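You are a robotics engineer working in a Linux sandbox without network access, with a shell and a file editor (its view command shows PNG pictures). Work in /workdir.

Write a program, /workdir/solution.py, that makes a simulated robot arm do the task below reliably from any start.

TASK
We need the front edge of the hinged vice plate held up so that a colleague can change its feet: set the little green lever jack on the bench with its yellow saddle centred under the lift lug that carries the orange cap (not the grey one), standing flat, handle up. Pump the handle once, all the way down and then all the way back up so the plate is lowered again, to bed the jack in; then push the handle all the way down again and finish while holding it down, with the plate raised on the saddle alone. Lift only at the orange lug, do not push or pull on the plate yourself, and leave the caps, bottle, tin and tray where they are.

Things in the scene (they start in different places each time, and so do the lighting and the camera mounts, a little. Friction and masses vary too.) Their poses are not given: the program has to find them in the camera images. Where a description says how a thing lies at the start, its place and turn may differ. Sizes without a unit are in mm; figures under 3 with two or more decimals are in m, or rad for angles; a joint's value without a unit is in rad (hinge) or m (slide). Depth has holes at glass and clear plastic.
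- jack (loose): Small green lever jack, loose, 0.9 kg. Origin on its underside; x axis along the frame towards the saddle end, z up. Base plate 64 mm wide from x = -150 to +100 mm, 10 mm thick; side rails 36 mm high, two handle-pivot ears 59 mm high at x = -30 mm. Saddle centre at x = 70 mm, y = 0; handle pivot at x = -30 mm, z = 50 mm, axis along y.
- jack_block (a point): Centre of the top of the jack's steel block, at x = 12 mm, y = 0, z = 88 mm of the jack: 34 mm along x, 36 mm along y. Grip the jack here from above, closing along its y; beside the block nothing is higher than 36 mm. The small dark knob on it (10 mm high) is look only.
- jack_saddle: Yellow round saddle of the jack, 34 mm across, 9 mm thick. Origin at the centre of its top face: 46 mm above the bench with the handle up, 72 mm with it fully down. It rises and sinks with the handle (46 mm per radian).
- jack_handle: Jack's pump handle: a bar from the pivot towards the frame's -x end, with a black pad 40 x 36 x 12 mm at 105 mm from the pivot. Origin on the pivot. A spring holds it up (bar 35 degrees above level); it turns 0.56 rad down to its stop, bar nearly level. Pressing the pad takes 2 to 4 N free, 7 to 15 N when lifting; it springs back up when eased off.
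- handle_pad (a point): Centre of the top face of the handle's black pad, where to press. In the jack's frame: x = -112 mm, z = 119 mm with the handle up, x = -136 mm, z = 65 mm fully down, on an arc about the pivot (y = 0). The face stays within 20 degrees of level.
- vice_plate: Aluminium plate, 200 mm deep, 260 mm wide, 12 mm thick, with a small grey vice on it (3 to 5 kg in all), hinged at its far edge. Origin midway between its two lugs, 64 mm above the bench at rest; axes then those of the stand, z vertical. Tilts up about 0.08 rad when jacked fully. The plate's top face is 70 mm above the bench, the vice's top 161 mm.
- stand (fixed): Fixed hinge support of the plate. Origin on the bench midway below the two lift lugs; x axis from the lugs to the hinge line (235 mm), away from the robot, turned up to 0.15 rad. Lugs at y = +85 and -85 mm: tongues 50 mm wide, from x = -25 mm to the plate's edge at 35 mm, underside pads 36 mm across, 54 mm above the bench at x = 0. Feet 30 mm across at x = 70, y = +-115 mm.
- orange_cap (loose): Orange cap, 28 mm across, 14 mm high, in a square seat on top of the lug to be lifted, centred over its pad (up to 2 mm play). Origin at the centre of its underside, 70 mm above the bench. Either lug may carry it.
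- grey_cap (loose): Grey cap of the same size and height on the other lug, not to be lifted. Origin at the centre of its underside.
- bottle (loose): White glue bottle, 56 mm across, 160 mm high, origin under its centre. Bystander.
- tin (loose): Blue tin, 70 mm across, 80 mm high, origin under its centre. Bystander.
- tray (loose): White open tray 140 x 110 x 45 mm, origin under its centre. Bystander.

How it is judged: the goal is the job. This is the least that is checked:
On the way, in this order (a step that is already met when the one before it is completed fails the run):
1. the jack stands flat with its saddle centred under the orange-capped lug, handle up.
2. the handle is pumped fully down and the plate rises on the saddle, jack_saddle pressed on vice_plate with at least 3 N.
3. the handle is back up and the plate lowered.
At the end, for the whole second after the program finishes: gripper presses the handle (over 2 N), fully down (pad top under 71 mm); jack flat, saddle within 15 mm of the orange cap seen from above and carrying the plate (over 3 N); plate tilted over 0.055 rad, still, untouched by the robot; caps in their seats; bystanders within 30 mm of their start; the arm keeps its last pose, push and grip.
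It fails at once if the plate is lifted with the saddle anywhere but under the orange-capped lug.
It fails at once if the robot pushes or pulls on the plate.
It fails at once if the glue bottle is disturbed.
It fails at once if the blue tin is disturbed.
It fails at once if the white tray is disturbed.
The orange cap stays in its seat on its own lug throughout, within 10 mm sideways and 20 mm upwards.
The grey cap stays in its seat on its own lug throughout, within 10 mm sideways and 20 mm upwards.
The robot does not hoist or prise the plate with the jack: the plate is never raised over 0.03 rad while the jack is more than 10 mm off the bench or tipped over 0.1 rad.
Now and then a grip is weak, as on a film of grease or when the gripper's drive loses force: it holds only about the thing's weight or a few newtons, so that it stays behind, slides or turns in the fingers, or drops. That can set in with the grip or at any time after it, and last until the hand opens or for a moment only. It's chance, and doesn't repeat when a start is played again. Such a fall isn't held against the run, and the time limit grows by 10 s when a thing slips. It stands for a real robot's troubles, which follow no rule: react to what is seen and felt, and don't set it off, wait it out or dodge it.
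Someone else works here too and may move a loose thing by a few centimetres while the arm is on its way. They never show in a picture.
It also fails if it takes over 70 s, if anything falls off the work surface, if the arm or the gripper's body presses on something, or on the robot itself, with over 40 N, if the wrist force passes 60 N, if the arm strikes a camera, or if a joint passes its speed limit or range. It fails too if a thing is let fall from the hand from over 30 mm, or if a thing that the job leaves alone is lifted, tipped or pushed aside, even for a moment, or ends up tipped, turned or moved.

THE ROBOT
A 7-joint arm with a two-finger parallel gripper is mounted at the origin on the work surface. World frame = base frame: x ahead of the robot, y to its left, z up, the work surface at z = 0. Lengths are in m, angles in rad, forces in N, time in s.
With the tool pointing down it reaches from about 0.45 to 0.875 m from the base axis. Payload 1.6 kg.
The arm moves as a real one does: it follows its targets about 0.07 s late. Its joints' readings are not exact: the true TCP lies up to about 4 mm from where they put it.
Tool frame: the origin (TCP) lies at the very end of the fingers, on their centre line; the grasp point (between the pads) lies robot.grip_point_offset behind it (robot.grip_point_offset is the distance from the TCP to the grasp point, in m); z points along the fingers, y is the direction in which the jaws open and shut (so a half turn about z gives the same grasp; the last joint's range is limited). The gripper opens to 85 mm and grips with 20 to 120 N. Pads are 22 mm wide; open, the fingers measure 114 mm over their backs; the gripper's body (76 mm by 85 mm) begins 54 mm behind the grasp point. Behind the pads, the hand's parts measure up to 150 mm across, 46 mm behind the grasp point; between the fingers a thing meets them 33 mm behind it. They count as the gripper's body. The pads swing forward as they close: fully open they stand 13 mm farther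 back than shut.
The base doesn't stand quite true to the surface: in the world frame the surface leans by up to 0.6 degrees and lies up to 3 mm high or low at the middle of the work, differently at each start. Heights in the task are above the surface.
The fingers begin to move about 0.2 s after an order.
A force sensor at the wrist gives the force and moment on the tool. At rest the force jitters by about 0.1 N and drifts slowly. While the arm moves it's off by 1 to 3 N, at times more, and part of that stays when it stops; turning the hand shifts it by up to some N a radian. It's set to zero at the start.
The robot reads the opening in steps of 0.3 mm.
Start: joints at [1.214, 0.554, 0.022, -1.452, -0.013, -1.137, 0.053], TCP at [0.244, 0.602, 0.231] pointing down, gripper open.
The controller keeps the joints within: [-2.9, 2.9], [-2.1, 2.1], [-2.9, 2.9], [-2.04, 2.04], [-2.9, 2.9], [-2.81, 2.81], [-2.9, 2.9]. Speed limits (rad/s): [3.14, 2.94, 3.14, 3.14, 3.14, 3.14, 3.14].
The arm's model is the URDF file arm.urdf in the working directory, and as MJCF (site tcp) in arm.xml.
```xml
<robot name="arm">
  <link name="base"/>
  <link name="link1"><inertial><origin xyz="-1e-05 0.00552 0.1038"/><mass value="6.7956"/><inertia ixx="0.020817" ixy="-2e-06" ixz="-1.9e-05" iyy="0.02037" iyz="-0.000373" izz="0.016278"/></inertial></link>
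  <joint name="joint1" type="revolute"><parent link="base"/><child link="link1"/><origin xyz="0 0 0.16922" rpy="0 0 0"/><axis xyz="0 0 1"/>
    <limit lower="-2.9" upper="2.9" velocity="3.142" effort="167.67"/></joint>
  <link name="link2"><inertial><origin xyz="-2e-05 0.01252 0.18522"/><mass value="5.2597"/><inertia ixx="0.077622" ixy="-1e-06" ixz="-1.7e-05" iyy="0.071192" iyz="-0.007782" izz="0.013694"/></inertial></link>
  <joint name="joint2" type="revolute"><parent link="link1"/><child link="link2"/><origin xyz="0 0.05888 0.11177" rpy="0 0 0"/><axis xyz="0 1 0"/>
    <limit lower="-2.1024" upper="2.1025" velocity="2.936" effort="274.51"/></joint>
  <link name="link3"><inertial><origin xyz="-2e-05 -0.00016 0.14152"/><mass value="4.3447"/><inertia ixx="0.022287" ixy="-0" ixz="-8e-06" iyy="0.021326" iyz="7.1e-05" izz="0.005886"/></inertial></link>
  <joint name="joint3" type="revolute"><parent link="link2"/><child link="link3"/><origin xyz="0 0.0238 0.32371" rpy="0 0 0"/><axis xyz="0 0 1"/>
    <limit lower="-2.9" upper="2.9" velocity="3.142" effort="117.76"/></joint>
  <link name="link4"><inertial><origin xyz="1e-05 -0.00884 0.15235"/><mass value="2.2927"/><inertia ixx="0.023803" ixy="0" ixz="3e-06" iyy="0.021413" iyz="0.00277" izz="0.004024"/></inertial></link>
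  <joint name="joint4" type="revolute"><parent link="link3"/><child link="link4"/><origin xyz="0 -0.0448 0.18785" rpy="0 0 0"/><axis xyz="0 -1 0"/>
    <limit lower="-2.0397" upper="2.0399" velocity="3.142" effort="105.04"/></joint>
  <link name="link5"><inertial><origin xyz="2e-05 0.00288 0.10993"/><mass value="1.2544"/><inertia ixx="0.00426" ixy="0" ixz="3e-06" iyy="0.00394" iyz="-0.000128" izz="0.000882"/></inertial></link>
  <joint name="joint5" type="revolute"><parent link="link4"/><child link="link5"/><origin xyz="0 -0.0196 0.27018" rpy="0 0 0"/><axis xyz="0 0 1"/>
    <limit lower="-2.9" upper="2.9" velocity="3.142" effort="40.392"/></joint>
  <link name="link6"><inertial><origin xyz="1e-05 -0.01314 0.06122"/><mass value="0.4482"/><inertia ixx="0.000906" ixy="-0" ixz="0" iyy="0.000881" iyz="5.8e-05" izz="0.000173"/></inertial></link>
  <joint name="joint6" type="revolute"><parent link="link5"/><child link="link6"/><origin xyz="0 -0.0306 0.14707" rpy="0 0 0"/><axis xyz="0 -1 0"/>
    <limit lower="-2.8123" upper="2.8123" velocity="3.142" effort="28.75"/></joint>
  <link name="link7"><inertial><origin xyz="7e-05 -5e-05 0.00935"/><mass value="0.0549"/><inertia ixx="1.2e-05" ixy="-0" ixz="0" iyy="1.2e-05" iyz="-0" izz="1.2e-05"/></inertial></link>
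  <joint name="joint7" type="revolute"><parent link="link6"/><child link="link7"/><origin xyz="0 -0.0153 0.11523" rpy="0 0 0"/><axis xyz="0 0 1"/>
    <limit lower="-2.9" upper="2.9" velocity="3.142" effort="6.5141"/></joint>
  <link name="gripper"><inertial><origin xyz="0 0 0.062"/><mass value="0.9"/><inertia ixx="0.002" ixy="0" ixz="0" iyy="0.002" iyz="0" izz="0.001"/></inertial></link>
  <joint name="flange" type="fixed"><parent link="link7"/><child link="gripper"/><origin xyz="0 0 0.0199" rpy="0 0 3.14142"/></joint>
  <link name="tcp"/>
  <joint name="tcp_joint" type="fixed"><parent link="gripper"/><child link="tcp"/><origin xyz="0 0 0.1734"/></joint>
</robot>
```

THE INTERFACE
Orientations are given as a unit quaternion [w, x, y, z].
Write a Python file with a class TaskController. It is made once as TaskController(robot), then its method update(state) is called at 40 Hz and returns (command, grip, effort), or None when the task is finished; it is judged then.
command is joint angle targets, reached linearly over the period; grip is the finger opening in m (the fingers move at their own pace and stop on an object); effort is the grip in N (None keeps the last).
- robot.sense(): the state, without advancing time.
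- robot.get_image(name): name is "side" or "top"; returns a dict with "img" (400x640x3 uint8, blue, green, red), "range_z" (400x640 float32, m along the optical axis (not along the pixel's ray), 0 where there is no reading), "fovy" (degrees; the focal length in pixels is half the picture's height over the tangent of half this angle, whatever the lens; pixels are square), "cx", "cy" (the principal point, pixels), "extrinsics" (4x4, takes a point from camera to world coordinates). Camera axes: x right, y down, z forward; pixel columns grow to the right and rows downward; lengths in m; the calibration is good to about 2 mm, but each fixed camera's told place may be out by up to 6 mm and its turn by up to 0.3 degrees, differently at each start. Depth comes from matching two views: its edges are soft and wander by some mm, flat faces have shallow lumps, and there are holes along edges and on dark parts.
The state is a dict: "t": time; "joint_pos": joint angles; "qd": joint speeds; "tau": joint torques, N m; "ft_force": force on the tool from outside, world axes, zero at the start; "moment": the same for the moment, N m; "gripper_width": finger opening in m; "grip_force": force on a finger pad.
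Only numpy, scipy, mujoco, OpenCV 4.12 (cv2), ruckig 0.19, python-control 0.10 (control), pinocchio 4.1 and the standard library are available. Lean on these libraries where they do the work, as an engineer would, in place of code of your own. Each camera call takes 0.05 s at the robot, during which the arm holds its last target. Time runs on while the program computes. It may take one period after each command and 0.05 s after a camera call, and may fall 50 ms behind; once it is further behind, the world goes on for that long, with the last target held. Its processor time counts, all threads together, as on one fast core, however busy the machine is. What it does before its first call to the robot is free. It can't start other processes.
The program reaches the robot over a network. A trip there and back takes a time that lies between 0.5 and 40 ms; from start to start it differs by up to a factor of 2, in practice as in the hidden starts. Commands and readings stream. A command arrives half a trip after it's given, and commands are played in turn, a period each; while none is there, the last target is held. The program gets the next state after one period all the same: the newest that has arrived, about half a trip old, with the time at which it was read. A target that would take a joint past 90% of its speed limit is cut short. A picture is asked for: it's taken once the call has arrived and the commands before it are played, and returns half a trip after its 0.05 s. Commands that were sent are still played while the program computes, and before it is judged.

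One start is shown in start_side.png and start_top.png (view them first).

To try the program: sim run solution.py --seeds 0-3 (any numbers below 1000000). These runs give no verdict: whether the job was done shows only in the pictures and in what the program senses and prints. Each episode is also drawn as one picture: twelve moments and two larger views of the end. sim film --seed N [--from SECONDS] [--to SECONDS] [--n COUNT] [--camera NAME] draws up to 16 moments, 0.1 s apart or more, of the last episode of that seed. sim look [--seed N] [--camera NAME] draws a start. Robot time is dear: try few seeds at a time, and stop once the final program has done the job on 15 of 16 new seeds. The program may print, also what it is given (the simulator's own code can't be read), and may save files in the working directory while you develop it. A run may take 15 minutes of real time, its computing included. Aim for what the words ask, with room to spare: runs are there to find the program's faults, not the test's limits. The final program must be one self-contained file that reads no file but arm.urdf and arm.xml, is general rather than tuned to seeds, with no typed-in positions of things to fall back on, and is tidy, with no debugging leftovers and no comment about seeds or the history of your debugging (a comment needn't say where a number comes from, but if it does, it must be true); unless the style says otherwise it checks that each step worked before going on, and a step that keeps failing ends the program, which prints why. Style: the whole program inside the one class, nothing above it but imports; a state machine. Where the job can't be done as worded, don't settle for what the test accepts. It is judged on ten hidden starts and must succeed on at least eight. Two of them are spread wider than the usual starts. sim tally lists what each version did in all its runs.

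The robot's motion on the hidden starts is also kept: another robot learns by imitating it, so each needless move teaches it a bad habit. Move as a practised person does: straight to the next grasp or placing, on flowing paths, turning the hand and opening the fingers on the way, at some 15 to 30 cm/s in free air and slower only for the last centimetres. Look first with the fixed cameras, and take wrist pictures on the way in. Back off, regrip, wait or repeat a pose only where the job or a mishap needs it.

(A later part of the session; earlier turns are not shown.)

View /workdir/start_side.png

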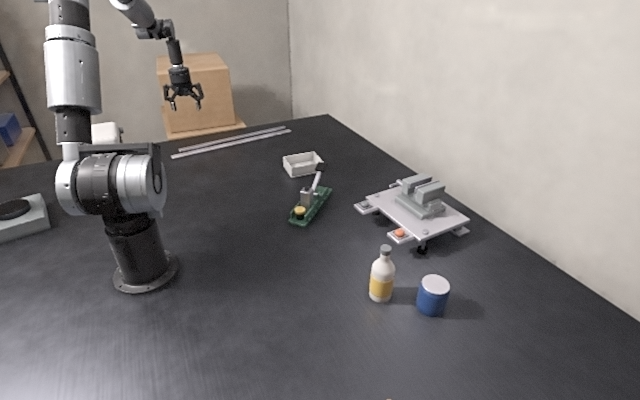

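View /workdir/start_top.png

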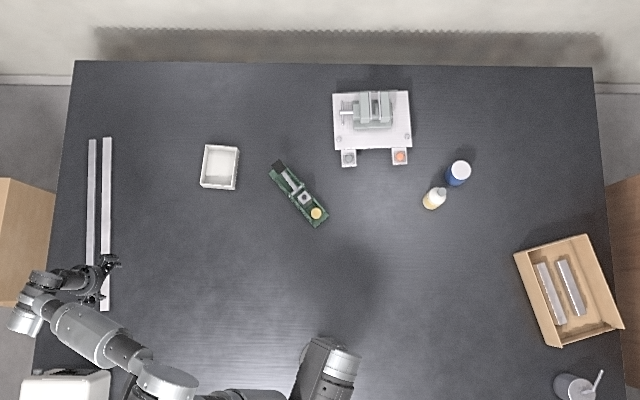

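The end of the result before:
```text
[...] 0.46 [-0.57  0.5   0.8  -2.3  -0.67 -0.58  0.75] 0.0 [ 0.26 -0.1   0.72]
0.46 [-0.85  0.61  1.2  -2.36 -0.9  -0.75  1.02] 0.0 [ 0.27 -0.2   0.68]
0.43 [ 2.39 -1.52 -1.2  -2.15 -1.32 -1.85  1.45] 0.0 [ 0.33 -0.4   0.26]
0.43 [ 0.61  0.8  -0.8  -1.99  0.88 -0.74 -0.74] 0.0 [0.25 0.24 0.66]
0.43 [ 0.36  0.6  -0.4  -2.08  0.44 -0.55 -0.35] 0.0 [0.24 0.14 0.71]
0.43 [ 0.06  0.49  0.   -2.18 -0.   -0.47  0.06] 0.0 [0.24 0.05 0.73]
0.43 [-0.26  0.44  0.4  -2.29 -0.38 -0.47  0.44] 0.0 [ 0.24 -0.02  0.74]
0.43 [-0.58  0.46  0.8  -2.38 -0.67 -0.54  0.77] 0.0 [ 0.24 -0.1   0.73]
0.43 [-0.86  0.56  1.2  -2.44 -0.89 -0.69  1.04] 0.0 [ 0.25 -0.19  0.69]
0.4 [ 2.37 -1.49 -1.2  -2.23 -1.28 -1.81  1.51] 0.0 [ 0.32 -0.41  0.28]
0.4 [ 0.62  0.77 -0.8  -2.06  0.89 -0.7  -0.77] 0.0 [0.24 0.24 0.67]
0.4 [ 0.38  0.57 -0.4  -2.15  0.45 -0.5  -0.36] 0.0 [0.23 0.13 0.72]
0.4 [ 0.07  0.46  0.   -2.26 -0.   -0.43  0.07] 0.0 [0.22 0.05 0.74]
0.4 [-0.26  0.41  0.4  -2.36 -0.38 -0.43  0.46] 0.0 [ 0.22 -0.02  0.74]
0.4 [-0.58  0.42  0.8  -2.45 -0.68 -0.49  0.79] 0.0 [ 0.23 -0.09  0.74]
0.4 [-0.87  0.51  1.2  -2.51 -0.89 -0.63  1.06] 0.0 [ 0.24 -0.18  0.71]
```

```bash
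cd /workdir; cat > solution.py <<'E'
import itertools
from collections import Counter, deque
from types import SimpleNamespace

import cv2
import mujoco
import numpy as np
from scipy import ndimage
from scipy.interpolate import BSpline, make_interp_spline
from scipy.optimize import minimize
from scipy.spatial.transform import Rotation


class TaskController:
    """Sets the lever jack under the orange-capped lug, beds it in and holds the plate up.

    A state machine: self.state is the method that runs each period.

        survey > approach > descend > grip > carry > set_down > slide_in > seat > release
               > reach_pad > press > hold > ease_up > press > hold > finished

    A slip, a bump or a misplaced jack leads through halt and let_go to a new grasp.

    Positions are in the bench frame: the world frame, levelled so that the bench is z = 0.
    A hand pose is [x, y, z, yaw, lean] of the TCP; lean is a turn about the closing direction.
    A jack pose is [x, y, heading] of the jack's block, and the jack's parts are given from there.
    """

    PERIOD = 0.025

    # The jack. Boxes are (x0, x1, y0, y1, z0, z1).
    BASE = (-0.162, 0.088, -0.032, 0.032, 0.0, 0.010)
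    RAIL = (-0.122, 0.078, 0.022, 0.030, 0.010, 0.036)
    EAR = (-0.051, -0.033, 0.022, 0.030, 0.036, 0.059)
    BLOCK = (-0.017, 0.017, -0.018, 0.018, 0.010, 0.088)
    BLOCK_WIDTH = 0.036
    SADDLE_X, SADDLE_TOP, SADDLE_RADIUS = 0.058, 0.046, 0.017
    PIVOT_X, PIVOT_Z = -0.042, 0.050
    PAD_RADIUS, PAD_UP, PAD_DOWN = 0.107, 0.70, 0.14  # the pad's arc: radius and end elevations

    # The stand, in its own frame.
    LUG_Y, HINGE_X, CAP_Z = 0.085, 0.235, 0.081

    # Motion.
    GRASP_Z, HOVER_Z, TRAVEL_Z = 0.052, 0.135, 0.20
    CARRY_LIFT, SLIDE_LIFT = 0.012, 0.0025  # low, so that a slipping jack only settles
    RUN_IN = 0.060  # the straight slide under the lug
    PRESS_LEAN = 0.30  # keeps the wrist within reach and one fingertip edge on the pad
    FAST, CARRY_SPEED, NEAR, CREEP = 0.30, 0.22, 0.07, 0.012
    ACCELERATION = 0.7
    METRIC = np.array([1, 1, 1, 0.14, 0.25])  # path length per unit of each pose entry
    SWIVEL = -0.6  # joint 3: the elbow swung aside reaches closer in and clears the cameras' view
    GRIP_EFFORT = 100.0

    # Checks.
    CENTRED = 0.007
    RAISED, LOWERED = 0.058, 0.02
    BUMP_FORCE = 18.0
    MAX_TRIES = 4

    # Obstacle maps.
    CELL = 0.005
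    MAP_ORIGIN = np.array([0.0, -0.7])
    MAP_SHAPE = (240, 280)
    LOW, TALL, HIGH = range(3)  # what is in the way of the jack's base, its upper parts, the hand

    def __init__(self, robot):
        cv2.setNumThreads(1)
        self.robot = robot
        self.model = mujoco.MjModel.from_xml_path("arm.xml")
        self.data = mujoco.MjData(self.model)
        self.cells = self.MAP_ORIGIN + self.CELL * np.moveaxis(np.indices(self.MAP_SHAPE), 0, -1)
        self.outline, self.outline_layer, self.outline_margin = self._carried_outline()
        self.parts = self._jack_parts()
        self.cameras = {}
        self.heights = np.zeros(self.MAP_SHAPE)
        self.tries = Counter()
        self.forces = deque(maxlen=3)
        self.joints = None
        self.pose = None
        self.path = deque()
        self.opening = 0.085
        self.state = self._survey
        self.now = self.entered = 0.0

    def update(self, state):
        self.sensed = state
        self.now = state["t"]
        self.forces.append(np.array(state["ft_force"]))
        self.force = np.mean(self.forces, axis=0)
        if self.joints is None:
            self.joints = np.array(state["joint_pos"])
            self.swivel = deque(np.interp(-np.cos(np.linspace(0, np.pi, 80)), [-1, 1],
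                                          [self.joints[2], self.SWIVEL]))
        self.state()
        if self.state is None:
            return None
        if self.path:
            self.pose = self.path.popleft()
            swivel = self.swivel.popleft() if self.swivel else self.SWIVEL
            self.joints = self._solve(self.pose, self.joints, swivel)
        return self.joints.copy(), self.opening, self.GRIP_EFFORT

    # ------------------------------------------------------------------ states

    def _survey(self):
        """Find the bench, the stand, the jack and the bystanders before moving."""
        problem = self._measure_scene()
        if problem:
            self._may_retry(problem)
        else:
            self.pose = self._hand_pose()
            self._start_grasp(confirmed=False)

    def _approach(self):
        """Fly to just above the block, then see whether the jack is still there."""
        if self.path:
            return
        if self._look_for_jack(map_obstacles=True):
            self._start_grasp(confirmed=True)
        elif self._may_retry("the jack is not seen standing on the bench"):
            self._start_stand_back()

    def _descend(self):
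        if self._bumped():
            self._mishap("the fingers met something on the way down to the block")
        elif len(self.path) * self.PERIOD < 0.1:  # the fingers start late
            self.opening = 0.0
            self.route = None
            self._enter(self._grip)

    def _grip(self):
        """Plan the carry while the fingers close, and lift once they hold the block."""
        if self.path:
            return
        if self.route is None:
            self.tare = self.force
            self.route = self._plan_route(self.turn)[0]
            if self.route is None:
                self._mishap("the way to the lug is blocked")
        elif self._block_in_hand() and self.sensed["grip_force"] > 0.6 * self.GRIP_EFFORT:
            self._start_carry()
        elif self._elapsed() > 1.5:
            self._mishap("no firm grip on the block")

    def _carry(self):
        airborne = self._hand_pose()[2] > self.GRASP_Z + 0.6 * self.CARRY_LIFT
        self.unloaded = self.unloaded + 1 if airborne and self._load()[2] > -4.0 else 0
        if self.unloaded >= 3 or not self._block_in_hand():
            self._mishap("the jack slipped in the fingers")
        elif self._bumped():
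            self._mishap("the jack met something on the way")
        elif not self.path:
            self._enter(self._set_down)

    def _set_down(self):
        """Touch down in front of the lug and aim the saddle from there."""
        if not self._lower_to_bench():
            return
        if not self._look_for_jack() or not self._jack_at_hand():
            self._mishap("the jack shifted in the fingers")
            return
        lift = self._vector(z=self.SLIDE_LIFT)
        start = self.pose.copy()
        start[2] = self.rest_z
        shift = self._vector(*(self.cap - self._saddle()))
        ahead = self._vector(*self._direction(self.jack[2]))
        self._glide([self.pose, start + lift, start + lift + shift - 0.5 * (shift @ ahead) * ahead,
                     start + lift + shift, start + shift + 0.3 * lift],
                    [self.NEAR, self.NEAR, 2 * self.NEAR, self.NEAR, self.CREEP])
        self._enter(self._slide_in)

    def _slide_in(self):
        if not self._block_in_hand():
            self._mishap("the jack slipped in the fingers")
        elif self._bumped():
            self._mishap("the jack met something under the lug")
        elif not self.path:
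            self._enter(self._seat)

    def _seat(self):
        if self._lower_to_bench():
            self.opening = self.BLOCK_WIDTH + 0.022
            self._enter(self._release)

    def _release(self):
        if self.sensed["gripper_width"] > self.BLOCK_WIDTH + 0.008:
            self._start_reach_pad()
        elif self._elapsed() > 2.0:
            self._give_up("the fingers do not open")

    def _reach_pad(self):
        """Hop over to the pad, shutting the fingers, and check the saddle before any lift."""
        if self.pose[2] > self.BLOCK[5]:
            self.opening = 0.0
        if self.path:
            return
        if not self._look_for_jack():
            if self._may_retry("the jack is not seen standing on the bench"):
                self._start_stand_back()
        elif np.linalg.norm(self.cap - self._saddle()) > self.CENTRED:
            if self._may_retry("the saddle is not centred under the lug"):
                self._start_grasp(confirmed=False)
        else:
            self.tare = self.force
            self.stop_angle = None
            self.bedded_in = False
            self._start_press()

    def _press(self):
        """Follow the pad's arc down until the force rises at the handle's stop."""
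        push = self._load()[2]
        angle = self._pad_angle(self._hand_pose())
        if angle > self.PAD_DOWN + 0.09:
            self.lifting_force = push
            if push > 28.0:
                self._repump("the handle jams")
        elif push > self.lifting_force + 4.0:
            self.path.clear()
            self.stop_angle = angle
            self._enter(self._hold)
        elif not self.path:
            self._repump("the handle's stop is not felt")

    def _hold(self):
        """Settle to a light push against the stop and see that the plate is up."""
        excess = self._load()[2] - (self.lifting_force + 6.0)
        if self._elapsed() < 0.2 or (abs(excess) > 3.0 and self._elapsed() < 1.5):
            step = np.clip(1e-4 * excess, -0.002, 0.002)
            self.path.append(self._press_pose(self._pad_angle(self.pose) + step))
        elif not self._plate_tilt() > self.RAISED:
            self._repump("the plate does not rise")
        elif self.bedded_in:
            print("Done: the jack is bedded in and holds the plate up at the orange lug.")
            self.state = None
        else:
            self.bedded_in = True
            self._start_ease_up()

    def _ease_up(self):
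        """Let the handle all the way up and see that the plate is down."""
        if self.path:
            return
        if self._plate_tilt() < self.LOWERED:
            self._start_press()
        else:
            self._may_retry("the plate does not come down")

    def _halt(self):
        """Brake, and put the jack down if the hand still bears it."""
        if self.path:
            return
        if self._block_in_hand() and self._load()[2] < -4.0 and self.pose[2] > self.GRASP_Z:
            self.path.append(self.pose - self._vector(z=2 * self.CREEP * self.PERIOD))
        else:
            self.opening = max(self.opening, self.BLOCK_WIDTH + 0.024)
            self._enter(self._let_go)

    def _let_go(self):
        if self.sensed["gripper_width"] < self.opening - 0.004 and self._elapsed() < 1.5:
            return
        if self._look_for_jack(map_obstacles=True):
            self._start_grasp(confirmed=True)
        else:
            self._start_stand_back()

    # ------------------------------------------------------------- transitions

    def _enter(self, state):
        self.state = state
        self.entered = self.now

    def _give_up(self, reason):
        print(f"Stopped: {reason}.")
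        self.state = None

    def _may_retry(self, reason):
        self.tries[reason] += 1
        if self.tries[reason] >= self.MAX_TRIES:
            self._give_up(f"{reason} ({self.MAX_TRIES} tries)")
            return False
        print(f"{self.now:.1f} s: {reason}; trying again.")
        return True

    def _mishap(self, reason):
        if self._may_retry(reason):
            self._brake()
            self._enter(self._halt)

    def _repump(self, reason):
        if self._may_retry(reason):
            self.stop_angle = None
            self._start_ease_up()

    def _start_grasp(self, confirmed):
        """Go down to a block that was just seen below the hand, or else fly to above it."""
        grasp = self._choose_grasp(keep_turn=self.state == self._approach)
        if grasp is None:
            self._give_up("there is no clear way to bring the jack to the lug")
            return
        self.opening = self._grasp_opening()
        self.tare = self.force
        offset = np.linalg.norm(((grasp - self.pose) * self.METRIC)[[0, 1, 3, 4]])
        height = self.pose[2]
        above_jack = height > self.HOVER_Z - 0.005
        if confirmed and offset < (0.025 if above_jack else 0.012):
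            entry = self._at_height(grasp, 0.8 * height + 0.2 * self.GRASP_Z)
            self._glide([self.pose, entry, 0.6 * entry + 0.4 * grasp, grasp],
                        [self.FAST, self.CARRY_SPEED, 2 * self.NEAR, self.NEAR])
            self._enter(self._descend)
            return
        cruise = np.interp(offset, [0.1, 0.3], [self.HOVER_Z + 0.005, self.TRAVEL_Z])
        rise = [] if above_jack else [self._at_height(self.pose, cruise - 0.01),
                                      self._at_height(self.pose, cruise + 0.01)]
        self._glide([self.pose, *rise, self._at_height(grasp, cruise),
                     self._at_height(grasp, self.HOVER_Z)], self.FAST)
        self._enter(self._approach)

    def _start_stand_back(self):
        """Rise to give the cameras a better view of the jack."""
        height = max(self.pose[2] + 0.05, self.TRAVEL_Z)
        self._glide([self.pose, self._at_height(self.pose, height)], self.FAST)
        self._enter(self._approach)

    def _start_carry(self):
        """Follow the route, staying low and slow for as long as the saddle is under the plate."""
        poses = np.tile(self.pose, (len(self.route), 1))
        poses[:, [0, 1, 3]] += self.route - self.route[0]
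        saddles = self._place(self.route, [[self.SADDLE_X, 0.0]])[:, 0]
        room = self._clearance(saddles, self.TALL) - self.SADDLE_RADIUS
        lifts = np.interp(room, [0.004, 0.016], [self.SLIDE_LIFT, self.CARRY_LIFT])
        speeds = np.interp(room, [0.004, 0.016], [self.NEAR, self.CARRY_SPEED])
        landing = poses[-1] + self._vector(z=self.SLIDE_LIFT)
        poses[:, 2] += lifts
        self._follow(np.vstack([self.pose, poses, landing]), np.r_[self.NEAR, speeds, 2 * self.CREEP])
        self.unloaded = 0
        self._enter(self._carry)

    def _start_reach_pad(self):
        """The fingers have squared the jack, so its handle lies straight behind them."""
        self.facing = np.sign(np.cos(self.pose[3] - self.jack[2]))
        self.seated = self.pose.copy()
        above = self._press_pose(self.PAD_UP + 0.12)
        crest = above[2] + 0.015
        self._glide([self.pose, self._at_height(self.pose, self.BLOCK[5]),
                     self._at_height(self.pose, crest), self._at_height(above, crest), above],
                    [2 * self.NEAR, self.FAST, self.FAST, self.FAST, self.NEAR])
        self._enter(self._reach_pad)

    def _start_press(self):
        """Creep only over the stretch where the handle's stop may be."""
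        slow_from = self.PAD_DOWN + 0.05 if self.stop_angle is None else self.stop_angle + 0.01
        angles = np.linspace(self._pad_angle(self.pose), self.PAD_DOWN - 0.13, 80)
        speeds = np.interp(angles, [slow_from, slow_from + 0.1], [self.CREEP, self.NEAR])
        self._follow(np.array([self._press_pose(angle) for angle in angles]), speeds)
        self._enter(self._press)

    def _start_ease_up(self):
        stop = self.PAD_DOWN + 0.05 if self.stop_angle is None else self.stop_angle
        angles = np.linspace(self._pad_angle(self.pose), stop + self.PAD_UP - self.PAD_DOWN + 0.08, 80)
        self._follow(np.array([self._press_pose(angle) for angle in angles]), self.NEAR)
        self._enter(self._ease_up)

    # ------------------------------------------------------------------- touch

    def _elapsed(self):
        return self.now - self.entered

    def _load(self):
        return self.force - self.tare

    def _bumped(self):
        load = self._load()
        return max(np.linalg.norm(load[:2]), load[2]) > self.BUMP_FORCE

    def _block_in_hand(self):
        return abs(self.sensed["gripper_width"] - self.BLOCK_WIDTH) < 0.004

    def _jack_at_hand(self):
        return (np.linalg.norm(self.jack[:2] - self.pose[:2]) < 0.018
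                and abs(np.sin(self.jack[2] - self.pose[3])) < 0.08)

    def _lower_to_bench(self):
        """Creep down; true once the bench bears the jack at about the height it was gripped at."""
        self.rest_z = self._hand_pose()[2]
        landed = self._load()[2] > -3.0
        if not self._block_in_hand() or self.rest_z < self.GRASP_Z - 0.008:
            self._mishap("the jack did not land squarely")
            return False
        if not landed:
            self.path.append(self.pose - self._vector(z=self.CREEP * self.PERIOD))
        return landed

    # ---------------------------------------------------------------- geometry

    @staticmethod
    def _vector(x=0.0, y=0.0, z=0.0):
        return np.array([x, y, z, 0.0, 0.0])

    @staticmethod
    def _at_height(pose, z):
        return np.r_[pose[:2], z, pose[3:]]

    @staticmethod
    def _direction(angle):
        return np.array([np.cos(angle), np.sin(angle)])

    @staticmethod
    def _wrap(angle):
        return (angle + np.pi) % (2 * np.pi) - np.pi

    @staticmethod
    def _place(frames, points):
        """Bench positions (..., n, 2) of points (n, 2) given in planar frames (..., 3)."""
        x, y, angle = np.moveaxis(np.asarray(frames), -1, 0)[..., None]
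        px, py = np.asarray(points).T
        cos, sin = np.cos(angle), np.sin(angle)
        return np.stack([x + cos * px - sin * py, y + sin * px + cos * py], axis=-1)

    @staticmethod
    def _local(frame, points):
        """The x and y of bench points in a planar frame."""
        dx, dy = points[..., 0] - frame[0], points[..., 1] - frame[1]
        cos, sin = np.cos(frame[2]), np.sin(frame[2])
        return cos * dx + sin * dy, cos * dy - sin * dx

    def _saddle(self):
        return self.jack[:2] + self.SADDLE_X * self._direction(self.jack[2])

    def _over_jack(self, jack, points, margin):
        x, y = self._local(jack, points)
        return (x > self.BASE[0] - margin) & (x < self.BASE[1] + margin) & (abs(y) < self.BASE[3] + margin)

    def _over_plate(self, stand, points, margin=0.0):
        x, y = self._local(stand, points)
        plate = (x > 0.035 - margin) & (abs(y) < 0.130 + margin)
        lugs = (x > -0.025 - margin) & (abs(abs(y) - self.LUG_Y) < 0.025 + margin)
        return (plate | lugs) & (x < self.HINGE_X + margin)

    def _press_centre(self):
        """Centre (along the jack, up) of the TCP's arc while the fingertips' edge rides the pad."""
        return np.array([self.PIVOT_X, self.PIVOT_Z]) - 0.011 * self._direction(-self.PRESS_LEAN)

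    def _press_pose(self, angle):
        """The hand pose that holds the pad at this elevation about the pivot."""
        along, z = self._press_centre() + self.PAD_RADIUS * self._direction(np.pi - angle)
        xy = self.seated[:2] + self.facing * along * self._direction(self.seated[3])
        return np.r_[xy, z, self.seated[3], self.facing * self.PRESS_LEAN]

    def _pad_angle(self, pose):
        return np.arcsin((pose[2] - self._press_centre()[1]) / self.PAD_RADIUS)

    # ------------------------------------------------------------------ motion

    def _forward(self, joints):
        self.data.qpos[:] = joints
        mujoco.mj_kinematics(self.model, self.data)
        site = self.data.site("tcp")
        return site.xpos.copy(), site.xmat.reshape(3, 3).copy()

    def _hand_pose(self):
        """The measured position and yaw of the hand."""
        position, axes = self._forward(self.sensed["joint_pos"])
        position = self.bench_turn.apply(position - self.bench_origin, inverse=True)
        return np.r_[position, np.arctan2(axes[1, 0], axes[0, 0]), 0.0]

    def _solve(self, pose, joints, swivel, steps=3):
        """Inverse kinematics; the spare freedom holds the elbow's swivel and shuns joint limits."""
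        goal = self.bench_turn.apply(pose[:3]) + self.bench_origin
        goal_axes = (self.bench_turn * Rotation.from_euler("ZYX", [pose[3], pose[4], np.pi])).as_matrix()
        limit = self.model.jnt_range[:, 1]
        easy = limit - [0.3, 0.3, 0.3, 0.1, 0.3, 0.3, 0.3]
        jacobian, system = np.zeros((6, 7)), -1e-7 * np.eye(13)
        for _ in range(steps):
            position, axes = self._forward(joints)
            mujoco.mj_comPos(self.model, self.data)
            mujoco.mj_jacSite(self.model, self.data, jacobian[:3], jacobian[3:], self.model.site("tcp").id)
            error = np.r_[goal - position, Rotation.from_matrix(goal_axes @ axes.T).as_rotvec()]
            excess = joints - np.clip(joints, -easy, easy)
            stiffness = (excess != 0) * np.array([10.0, 10, 10, 100, 10, 10, 10])
            slope = stiffness * excess
            stiffness[2] += 1.0
            slope[2] += joints[2] - swivel
            system[:7, :7] = np.diag(stiffness + 1.0)
            system[7:, :7], system[:7, 7:] = jacobian, jacobian.T
            step = np.linalg.solve(system, np.r_[-slope, error])[:7]
            joints = np.clip(joints + step / max(1.0, abs(step).max() / 0.3), 0.02 - limit, limit - 0.02)
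        return joints

    @staticmethod
    def _spline_basis(count, degree, samples):
        knots = np.r_[np.zeros(degree), np.linspace(0, 1, count - degree + 1), np.ones(degree)]
        return BSpline(knots, np.eye(count), degree)(np.linspace(0, 1, samples))

    def _glide(self, corners, speeds):
        """Move from the first pose to the last, rounding the corners between."""
        basis = self._spline_basis(len(corners), min(2, len(corners) - 1), 120)
        self._follow(basis @ np.array(corners), basis @ np.broadcast_to(speeds, len(corners)))

    def _follow(self, poses, speeds):
        """Queue one pose a period along a path, from rest to rest, within the given speeds."""
        steps = np.linalg.norm(np.diff(poses, axis=0) * self.METRIC, axis=1) + 1e-9
        length = np.r_[0.0, np.cumsum(steps)]
        marks = np.linspace(0, length[-1], 200)
        caps = np.interp(marks, length, np.broadcast_to(speeds, len(poses)))
        caps[[0, -1]] = 0.0
        speed = np.sqrt((caps ** 2 + 2 * self.ACCELERATION * abs(marks[:, None] - marks)).min(axis=1))
        times = np.r_[0.0, np.cumsum(2 * np.diff(marks) / (speed[1:] + speed[:-1]))]
        progress = np.interp(np.arange(-self.PERIOD, times[-1] + 3 * self.PERIOD, self.PERIOD), times, marks)
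        timed = make_interp_spline(length, poses, k=1)(progress)
        self.path = deque(ndimage.uniform_filter1d(timed, 5, axis=0, mode="nearest"))

    def _brake(self):
        if self.path:
            step = self.path[0] - self.pose
            self.path = deque(self.pose + share * step for share in np.cumsum([0.75, 0.5, 0.25]))

    # ---------------------------------------------------------------- planning

    def _carried_outline(self):
        """Points round the held jack and the hand, each with its obstacle map and wanted room."""
        shapes = [(self.BASE[0], self.BASE[1], self.BASE[3], self.LOW, 0.035),
                  (-0.135, self.SADDLE_X + self.SADDLE_RADIUS, 0.018, self.TALL, 0.025),
                  (-0.050, 0.015, 0.040, self.TALL, 0.025),
                  (-0.030, 0.030, 0.075, self.HIGH, 0.035)]
        rows = []
        for back, front, side, layer, margin in shapes:
            corners = np.array([[back, -side], [front, -side], [front, side], [back, side]])
            for start, end in zip(corners, np.roll(corners, -1, axis=0)):
                count = int(np.ceil(np.linalg.norm(end - start) / 0.025))
                rows += [(*point, layer, margin) for point in np.linspace(start, end, count, endpoint=False)]
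        rows = np.array(rows)
        return rows[:, :2], rows[:, 2], rows[:, 3]

    def _clearance(self, points, layers):
        """Signed distance from bench points to the nearest obstacle in the given maps."""
        row, column = np.moveaxis((points - self.MAP_ORIGIN) / self.CELL, -1, 0)
        row = np.clip(row, 0, self.MAP_SHAPE[0] - 1) + layers * self.MAP_SHAPE[0]
        return ndimage.map_coordinates(self.distances, [row, column], order=1, mode="nearest")

    def _room(self, jacks):
        return self._clearance(self._place(jacks, self.outline), self.outline_layer)

    def _staging_pose(self):
        """The jack's pose before the lug: square to the plate unless a bystander is too near."""
        skews = np.linspace(-0.6, 0.6, 25)
        headings = self.stand[2] + skews

        def backed_off(distance):
            return np.c_[self.cap - (self.SADDLE_X + distance) * self._direction(headings).T, headings]

        cost = skews ** 2
        for distance, layers in ((0.0, [self.LOW, self.HIGH]), (self.RUN_IN, [self.LOW, self.HIGH]),
                                 (2 * self.RUN_IN, [self.HIGH])):
            room = self._room(backed_off(distance))[:, np.isin(self.outline_layer, layers)].min(axis=1)
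            cost += (np.maximum(0.022 - room, 0) / 0.015) ** 2
        return backed_off(self.RUN_IN)[np.argmin(cost)]

    def _plan_route(self, turn):
        """A smooth clear route of jack poses to the staging pose, turning by about `turn`; its cost."""
        goal = self._staging_pose()
        goal[2] = self.jack[2] + turn + self._wrap(goal[2] - self.jack[2] - turn)
        straight = np.linspace(self.jack, goal, 7)
        scale = self.METRIC[[0, 1, 3]]
        basis = self._spline_basis(7, 3, 30)
        progress = np.linspace(0, 1, 30)[:, None]
        gain = 0.5 * np.linalg.norm((goal - self.jack) * scale)
        at_start, at_goal = self._room(self.jack), self._room(goal)
        wanted = np.minimum(self.outline_margin,
                            np.minimum(at_start + gain * progress, at_goal + gain * (1 - progress)))
        nearest = min(0.45, np.hypot(*self.jack[:2]), np.hypot(*goal[:2]))
        nudges = np.vstack([np.zeros(3), np.diag(2e-4 / scale)])[:, None]

        def controls(bends):
            return straight + np.pad(bends.reshape(-1, 3), ((1, 1), (0, 0))) / scale

        def cost(bends):
            points = controls(bends)
            jacks = basis @ points + nudges
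            crowding = (np.maximum(wanted - self._room(jacks), 0) ** 2).sum(axis=-1)
            crowding += np.maximum(nearest - np.hypot(jacks[..., 0], jacks[..., 1]), 0) ** 2
            legs = np.diff(points * scale, axis=0)
            slope = 5 * basis.T @ (crowding[1:] - crowding[0]).T / 2e-4
            return (5 * crowding[0].sum() + (legs ** 2).sum(),
                    (slope[1:-1] - 2 * np.diff(legs, axis=0)).ravel())

        needed = np.minimum(0.012, np.minimum(at_start, at_goal) - 0.003)
        for detour in ([0, 0], [-0.1, 0], [-0.1, 0.12], [-0.1, -0.12]):
            guess = np.tile(np.r_[self._place([0, 0, self.stand[2]], [detour])[0], 0.0], 5)
            result = minimize(cost, guess, jac=True, method="L-BFGS-B", bounds=[(-0.35, 0.35)] * 15,
                              options={"maxfun": 50, "ftol": 1e-6})
            route = self._spline_basis(7, 3, 100) @ controls(result.x)
            if (self._room(route) > needed).all() and np.hypot(*route[:, :2].T).min() > nearest - 0.03:
                return route, result.fun
        return None, np.inf

    def _choose_grasp(self, keep_turn):
        """Pick the way round to turn the jack and the hand's yaw that leaves the wrist room for it."""
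        staging = self._staging_pose()
        if keep_turn:
            yaw = self.pose[3] + self._wrap(2 * (self.jack[2] - self.pose[3])) / 2
            if abs(yaw - self.pose[3]) < 0.1 and np.linalg.norm(self.jack[:2] - self.pose[:2]) < 0.01:
                return np.r_[self.jack[:2], self.GRASP_Z, yaw, 0.0]
        short = self._wrap(staging[2] - self.jack[2])
        bearings = np.arctan2([self.jack[1], staging[1]], [self.jack[0], staging[0]])
        best, lowest = None, np.inf
        for turn in (short, short - np.copysign(2 * np.pi, short)):
            yaws = self.jack[2] + np.pi * np.arange(-3, 4)
            wrist = bearings - np.c_[yaws, yaws + turn] + self.SWIVEL  # about joint 7's angle
            strain = np.maximum(np.maximum(wrist - 2.7, -2.4 - wrist), 0).max(axis=1)
            costs = abs(turn) + 0.3 * abs(yaws - self.pose[3]) + 30 * strain ** 2
            if costs.min() < lowest and strain.min() < 0.5:
                costs += 20 * self._plan_route(turn)[1]
                if costs.min() < lowest:
                    lowest, self.turn = costs.min(), turn
                    best = np.r_[self.jack[:2], self.GRASP_Z, yaws[np.argmin(costs)], 0.0]
        return best

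    def _grasp_opening(self):
        """The opening that best shares the room between the block and whatever is beside it."""
        def room(opening):
            backs = list(itertools.product([-0.012, 0.012], [-opening / 2 - 0.015, opening / 2 + 0.015]))
            outside = self._clearance(self._place(self.jack, backs), self.TALL).min()
            return min(outside, (opening - self.BLOCK_WIDTH) / 2)
        return max(np.linspace(0.052, 0.072, 6), key=room)

    # -------------------------------------------------------------- perception

    def _calibrate(self, shot):
        """Level a camera on the bench that it sees, and take the bench's colour as grey."""
        rows, columns = shot["range_z"].shape
        focal = rows / 2 / np.tan(np.radians(shot["fovy"]) / 2)
        centre = np.array([shot["cx"], shot["cy"]])
        v, u = np.indices((rows, columns))
        rays = np.dstack([(u - centre[0]) / focal, (v - centre[1]) / focal, np.ones(u.shape)])
        axes, origin = shot["extrinsics"][:3, :3], shot["extrinsics"][:3, 3]
        points = (rays[::3, ::3] * shot["range_z"][::3, ::3, None]) @ axes.T + origin
        bench = self._in_work_area(points) & (abs(points[..., 2]) < 0.025)
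        points = points[bench]
        middle = points.mean(axis=0) * [1, 1, 0]
        terms = np.c_[points[:, :2] - middle[:2], np.ones(len(points))]
        inliers = np.ones(len(points), bool)
        for tolerance in (0.012, 0.007, 0.006, 0.006):
            plane = np.linalg.lstsq(terms[inliers], points[inliers, 2], rcond=None)[0]
            inliers = abs(terms @ plane - points[:, 2]) < tolerance
        lean = np.array([plane[1], -plane[0], 0.0])
        level = Rotation.from_rotvec(-lean).as_matrix()
        return SimpleNamespace(
            focal=focal, centre=centre, axes=level @ axes, lean=lean, middle=middle,
            origin=level @ (origin - middle - [0, 0, plane[2]]) + middle,
            rays=cv2.transform(rays.astype(np.float32), level @ axes),
            balance=np.diag(1 / shot["img"][::3, ::3][bench].mean(axis=0)))

    @staticmethod
    def _in_work_area(points):
        """Ahead of the robot and within a jack's length of its reach."""
        x, y = points[..., 0], points[..., 1]
        return (x > 0.22) & (x * x + y * y < 1.0)

    def _view(self, name):
        """Take a picture: its points in the bench frame, and how green and how warm each pixel is."""
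        shot = self.robot.get_image(name)
        if name not in self.cameras:
            self.cameras[name] = self._calibrate(shot)
        camera = self.cameras[name]
        depth = cv2.medianBlur(shot["range_z"], 3)
        depth[depth == 0] = np.nan
        points = camera.rays * depth[..., None] + camera.origin.astype(np.float32)
        blue, green, red = cv2.split(cv2.transform(shot["img"].astype(np.float32), camera.balance))
        brightness = cv2.blur(np.maximum(green, red), (3, 3)) + 0.1
        return SimpleNamespace(camera=camera, points=points, height=points[..., 2],
                               green=(green - red) / brightness, warm=(red - blue) / brightness,
                               glow=np.maximum(red - blue, 0))

    @staticmethod
    def _project(camera, points):
        seen = (points - camera.origin) @ camera.axes
        return camera.centre + camera.focal * seen[..., :2] / seen[..., 2:]

    def _measure_scene(self):
        """Locate everything and bring the two cameras to agree. Returns what went wrong, if anything."""
        self.cameras.clear()
        top, side = views = [self._view("top"), self._view("side")]
        self.bench_turn = Rotation.from_rotvec((top.camera.lean + side.camera.lean) / 2)
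        self.bench_origin = top.camera.middle - self.bench_turn.apply(top.camera.middle)
        if not self._find_stand(top):
            return "the lug with the orange cap is not seen"
        guess = self._search_jack(views)
        self.jack = None if guess is None else self._fit_jack([top], guess)
        if self.jack is None:
            return "the jack is not seen standing on the bench"
        from_side = self._fit_jack([side], guess)
        if from_side is not None:
            half_gap = (from_side[:2] - self.jack[:2]) / 2
            side.camera.origin[:2] -= half_gap
            for seen_from_top in (top.camera.origin, top.points, self.jack, self.stand, self.cap):
                seen_from_top[..., :2] += half_gap
        self.plate_rest = self._plate_slope(top)
        self._map_obstacles(top)
        return None

    def _find_stand(self, view):
        """The orange cap is the small warm spot, at cap height, from which the plate's outline fits."""
        spots = (view.warm > 0.15) & (abs(view.height - self.CAP_Z) < 0.018) & self._in_work_area(view.points)
        count, labels, stats, _ = cv2.connectedComponentsWithStats(spots.astype(np.uint8))
        points = view.points[::2, ::2].reshape(-1, 3)
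        best = 0.0
        for label in range(1, count):
            if not 15 < stats[label, cv2.CC_STAT_AREA] < 250:
                continue
            spot = labels == label
            weights = np.maximum(view.glow[spot] - 0.4 * view.glow[spot].max(), 0)
            ray = np.average(view.camera.rays[spot], axis=0, weights=weights)
            cap = (view.camera.origin + ray * (self.CAP_Z - view.camera.origin[2]) / ray[2])[:2]
            near = points[np.linalg.norm(points[:, :2] - cap, axis=1) < 0.36]
            raised = near[:, 2] > 0.04
            for lug_y, yaw in itertools.product([-self.LUG_Y, self.LUG_Y], np.linspace(-0.36, 0.36, 37)):
                stand = np.r_[self._place([*cap, yaw], [[0.0, -lug_y]])[0], yaw]
                inside, around = self._over_plate(stand, near), self._over_plate(stand, near, 0.02)
                overlap = (inside & raised).sum() / max((inside | (around & raised)).sum(), 1)
                if overlap > best:
                    best, self.cap, self.stand = overlap, cap, stand
        return best > 0.75

    def _plate_slope(self, view):
        """Height of the plate's bare front strip, as an angle about the hinge."""
        points = view.points[abs(view.height - 0.078) < 0.025]
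        x, y = self._local(self.stand, points)
        strip = (abs(x - 0.062) < 0.015) & (abs(y) < 0.10)
        if strip.sum() < 20:
            return np.nan
        return np.median((points[strip, 2] - 0.070) / (self.HINGE_X - x[strip]))

    def _plate_tilt(self):
        return self._plate_slope(self._view("top")) - self.plate_rest

    def _map_obstacles(self, view):
        """Add what stands on the bench, other than the arm and the jack, to the distance maps."""
        arm = cv2.dilate((view.height > 0.18).astype(np.uint8), np.ones((15, 15), np.uint8))
        raised = cv2.morphologyEx((view.height > 0.022).astype(np.uint8), cv2.MORPH_OPEN, np.ones((2, 2)))
        points = view.points[(raised > arm) & (view.height > 0.022)]
        x, y = self._local(self._hand_pose()[[0, 1, 3]], points)
        points = points[~self._over_jack(self.jack, points, 0.018) & ((abs(x) > 0.05) | (abs(y) > 0.085))]
        cells = np.rint((points[:, :2] - self.MAP_ORIGIN) / self.CELL).astype(int)
        on_map = ((cells >= 0) & (cells < self.MAP_SHAPE)).all(axis=1)
        np.maximum.at(self.heights, tuple(cells[on_map].T), points[on_map, 2])
        loose = (self.heights > 0) & ~self._over_plate(self.stand, self.cells, 0.015)
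        x, y = self._local(self.stand, self.cells)
        feet = np.hypot(x - 0.070, abs(y) - 0.115) < 0.015
        maps = []
        for blocked in (loose | feet, loose | self._over_plate(self.stand, self.cells), self.heights > 0.10):
            blocked = cv2.morphologyEx(blocked.astype(np.uint8), cv2.MORPH_CLOSE, np.ones((3, 3)))
            outside, inside = (cv2.distanceTransform(mask, cv2.DIST_L2, 5) for mask in (1 - blocked, blocked))
            maps.append(self.CELL * (np.minimum(outside, 200) - inside + blocked - 0.5))
        self.distances = np.vstack(maps).astype(float)

    def _look_for_jack(self, map_obstacles=False):
        views = [self._view("top"), self._view("side")]
        guess = self._search_jack(views)
        jack = None if guess is None else self._fit_jack(views, guess)
        if jack is None:
            return False
        self.jack = jack
        if map_obstacles:
            self._map_obstacles(views[0])
        return True

    def _search_jack(self, views):
        """Rough jack pose: vote over places and headings near the green; hidden parts abstain."""
        green = np.vstack([view.points[(view.green > 0.14) & (abs(view.height - 0.028) < 0.02)]
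                           for view in views])
        green = green[self._in_work_area(green)]
        if len(green) < 60:
            return None
        cell, span, rim = 0.005, 32, 38
        offsets = cell * np.moveaxis(np.indices((2 * (span + rim) + 1,) * 2) - span - rim, 0, -1)
        grid = np.median(green[:, :2], axis=0) + offsets
        base, beside, saddle, block = votes = np.zeros((4, *grid.shape[:2]), np.float32)

        def pixels(view, z):
            u, v = np.rint(self._project(view.camera, np.insert(grid, 2, z, axis=2))).astype(int).T
            return np.clip(v.T, 0, view.height.shape[0] - 1), np.clip(u.T, 0, view.height.shape[1] - 1)

        for view in views:
            at = pixels(view, 0.010)
            is_green, low = view.green[at] > 0.12, view.height[at] < 0.016
            base += 1.0 * is_green - (low & ~is_green)
            beside -= is_green & low
            at = pixels(view, self.SADDLE_TOP)
            height = view.height[at]
            saddle += 4.0 * ((view.warm[at] > 0.15) & (abs(height - 0.044) < 0.016)) - 4.0 * (height < 0.025)
            height = view.height[pixels(view, 0.080)]
            block += 3.0 * (abs(height - 0.085) < 0.018) - 3.0 * (height < 0.05)
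        probes = [(0, x, y) for x in np.linspace(-0.155, 0.081, 9) for y in (-0.025, 0.025)]
        probes += [(1, x, y) for x in np.linspace(-0.155, 0.081, 4) for y in (-0.042, 0.042)]
        probes += [(1, x, y) for x in (-0.172, 0.098) for y in (-0.02, 0.02)]
        probes = np.array(probes + [(2, self.SADDLE_X - 0.008, 0), (2, self.SADDLE_X + 0.008, 0), (3, 0, 0)])
        windows = np.lib.stride_tricks.sliding_window_view(votes, (2 * span + 1,) * 2, axis=(1, 2))
        best, most = None, 12.0
        for heading in np.linspace(-np.pi, np.pi, 72, endpoint=False):
            row, column = np.rint(self._place([0, 0, heading], probes[:, 1:]) / cell).astype(int).T + rim
            score = cv2.blur(windows[probes[:, 0].astype(int), row, column].sum(axis=0), (3, 3))
            _, peak, _, (column, row) = cv2.minMaxLoc(score)
            if peak > most:
                best, most = np.r_[grid[row + rim, column + rim], heading], peak
        return best

    def _jack_parts(self):
        """The jack as convex parts (corners, paint), base first; paint is (green, yellow)."""
        def box(extent):
            return np.array(list(itertools.product(*np.reshape(extent, (3, 2)))))

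        def on_handle(extent):
            return Rotation.from_euler("y", 35, degrees=True).apply(box(extent)) + [self.PIVOT_X, 0, self.PIVOT_Z]

        rim = [self.SADDLE_X, 0] + self.SADDLE_RADIUS * self._direction(np.arange(16) * np.pi / 8).T
        saddle = np.vstack([np.insert(rim, 2, self.SADDLE_TOP - drop, axis=1) for drop in (0.0, 0.009)])
        green = [box(self.BASE)] + [box(part) * [1, side, 1] for part in (self.RAIL, self.EAR) for side in (-1, 1)]
        plain = [box(self.BLOCK), on_handle((-0.09, 0.0, -0.008, 0.008, -0.005, 0.005)),
                 on_handle((-0.125, -0.085, -0.018, 0.018, -0.003, 0.011))]
        return [(part, (255, 0)) for part in green] + [(part, (0, 0)) for part in plain] + [(saddle, (0, 255))]

    def _draw_jack(self, camera, jack, corner, size):
        """The green and yellow shares that a window of the picture would show of the jack."""
        zoom = 4
        eye_x, eye_y = self._local(jack, camera.origin)

        def nearness(part):
            x, y, _ = part[0].mean(axis=0).round(4)
            return -abs(y - eye_y), -abs(x - eye_x)

        canvas = np.zeros((size[1] * zoom, size[0] * zoom, 2), np.uint8)
        turn = Rotation.from_rotvec([0, 0, jack[2]]).as_matrix()
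        for corners, paint in self.parts[:1] + sorted(self.parts[1:], key=nearness):
            pixels = self._project(camera, corners @ turn.T + [jack[0], jack[1], 0]) - corner
            hull = cv2.convexHull(np.rint(16 * ((pixels + 0.5) * zoom - 0.5)).astype(np.int32))
            cv2.fillConvexPoly(canvas, hull, paint, shift=4)
        shares = cv2.resize(cv2.blur(canvas, (3, 3)), tuple(size)).astype(np.float32) / 255
        return cv2.GaussianBlur(shares, (0, 0), 1.2)

    def _jack_window(self, view, jack):
        """The colours seen round a supposed jack, with weights that leave out what hides it."""
        camera = view.camera
        extent = self._place(jack, list(itertools.product(self.BASE[:2], self.BASE[2:4])))
        pixels = self._project(camera, np.vstack([np.insert(extent, 2, z, axis=1) for z in (0.0, 0.05)]))
        bounds = np.array(view.height.shape[::-1])
        corner = np.clip(pixels.min(axis=0).astype(int) - 8, 0, bounds - 8)
        size = np.clip(pixels.max(axis=0).astype(int) + 9, corner + 8, bounds) - corner
        window = np.s_[corner[1]:corner[1] + size[1], corner[0]:corner[0] + size[0]]

        def grown(mask, width):
            return cv2.dilate(mask.astype(np.uint8), np.ones((width, width))) > 0

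        points, height, glow = view.points[window], view.height[window], view.glow[window]
        clear = ~grown(~((height < 0.02) | ((height < 0.058) & self._over_jack(jack, points, 0.03))), 3)
        drawn = self._draw_jack(camera, jack, corner, size)
        by_saddle = grown(drawn[..., 1] > 0.3, 7)
        yellow = by_saddle & clear & (view.warm[window] > 0.15)
        weights = np.dstack([clear & ~by_saddle, 2.0 * (clear & by_saddle) * (yellow.sum() > 25)])
        body = (drawn[..., 0] > 0.8) & clear
        full_green = max(np.median(view.green[window][body]), 0.12) if body.any() else 1.0
        full_yellow = np.percentile(glow[yellow], 90) if yellow.any() else 1.0
        seen = np.clip(np.dstack([view.green[window] / full_green, glow / full_yellow]), 0, 1)
        return SimpleNamespace(camera=camera, corner=corner, size=size, seen=seen, weights=weights)

    def _fit_jack(self, views, jack):
        """Refine a jack pose until its drawing matches the pictures; None if it does not."""
        def drawn(pose):
            return np.concatenate([(w.weights * self._draw_jack(w.camera, pose, w.corner, w.size)).ravel()
                                   for w in windows])

        nudges = np.diag([0.002, 0.002, 0.02])
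        for _ in range(3):
            windows = [self._jack_window(view, jack) for view in views]
            seen = np.concatenate([(w.weights * w.seen).ravel() for w in windows])
            slopes = np.array([(drawn(jack + nudge) - drawn(jack - nudge)) / 2 for nudge in nudges])
            start = jack
            for _ in range(4):
                misfit = seen - drawn(jack)
                step = np.linalg.solve(slopes @ slopes.T + 0.01 * np.eye(3), slopes @ misfit)
                jack = jack + nudges @ np.clip(step, -3, 3)
                if abs(step).max() < 0.15:
                    break
            if np.linalg.norm((jack - start) * self.METRIC[[0, 1, 3]]) < 0.005:
                break
        return jack if seen @ seen > 100 and misfit @ misfit < 0.25 * (seen @ seen) else None
E
cat > off.py <<'E'
import pickle,numpy as np,cv2,time,sys
from solution import TaskController as T
np.set_printoptions(precision=3,suppress=True,linewidth=170)
q0=np.array([1.214, 0.554, 0.022, -1.452, -0.013, -1.137, 0.053])
class R:
    def __init__(s,D): s.D=D;s.k=''
    def get_image(s,n): return s.D[n+s.k]
def mk(i):
    r=R(pickle.load(open(f'data/s{i}.pkl','rb')));c=T(r)
    t=time.process_time();c.update(dict(t=0,joint_pos=q0,ft_force=np.zeros(3)));return r,c,time.process_time()-t
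def draw(c,route):
    d=c.distances.reshape(3,240,280);im=np.dstack([(d[k]<0)*200 for k in range(3)]).astype('u1');im=cv2.resize(im,None,fx=3,fy=3,interpolation=0)
    if route is not None:
        for k,j in enumerate(route[::11]):
            p=(c._place(j,[[-.162,-.032],[.088,-.032],[.1,0],[.088,.032],[-.162,.032]])-c.MAP_ORIGIN)/c.CELL*3+1
            cv2.polylines(im,[p[:,::-1].astype('i4')],True,(0,255,255) if k==0 else (255,255,255) if k==9 else (120,120,120))
    return im[150:600,170:720][::-1,::-1]
if __name__=='__main__':
  ims=[]
  for i in range(16):
    r,c,t=mk(i)
    if c.state!=c._approach: print(i,'FAIL');ims.append(np.zeros((450,550,3),'u1'));continue
    j=c.jack.copy();gap=c.cameras['top'].origin-c._calibrate(r.D['top']).origin
    r.k='2';t1=time.process_time();ok=c._look_for_jack();t1=time.process_time()-t1
    v=c._view('side');js=c._fit_jack([v],j)
    spot=(v.warm>.15)&(np.linalg.norm(v.points-np.r_[c.cap,.08],axis=2)<.04);w=np.maximum(v.glow[spot]-.4*v.glow[spot].max(),0);ray=np.average(v.camera.rays[spot],0,w);cs=(v.camera.origin+ray*(c.CAP_Z-v.camera.origin[2])/ray[2])[:2]
    t2=time.process_time();route,co=c._plan_route(c.turn);t2=time.process_time()-t2
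    print(i,'t',np.array([t,t1,t2]),'jack',j,'cap',c.cap,'yaw %.2f skew %.2f'%(c.stand[2],c._staging_pose()[2]-c.stand[2]),'halfgap',(gap[:2]*1e3).round(1),'relook',((c.jack-j)*1e3).round(1),'sideyaw %.3f'%(js[2]-j[2]),'capside',((cs-c.cap)*1e3).round(1),'turn %.2f'%c.turn)
    ims.append(draw(c,route))
  cv2.imwrite('pics/v.png',cv2.resize(np.vstack([np.hstack(ims[i:i+4]) for i in range(0,16,4)]),None,fx=.8,fy=.8,interpolation=cv2.INTER_AREA))
E
OMP_NUM_THREADS=1 python off.py
```

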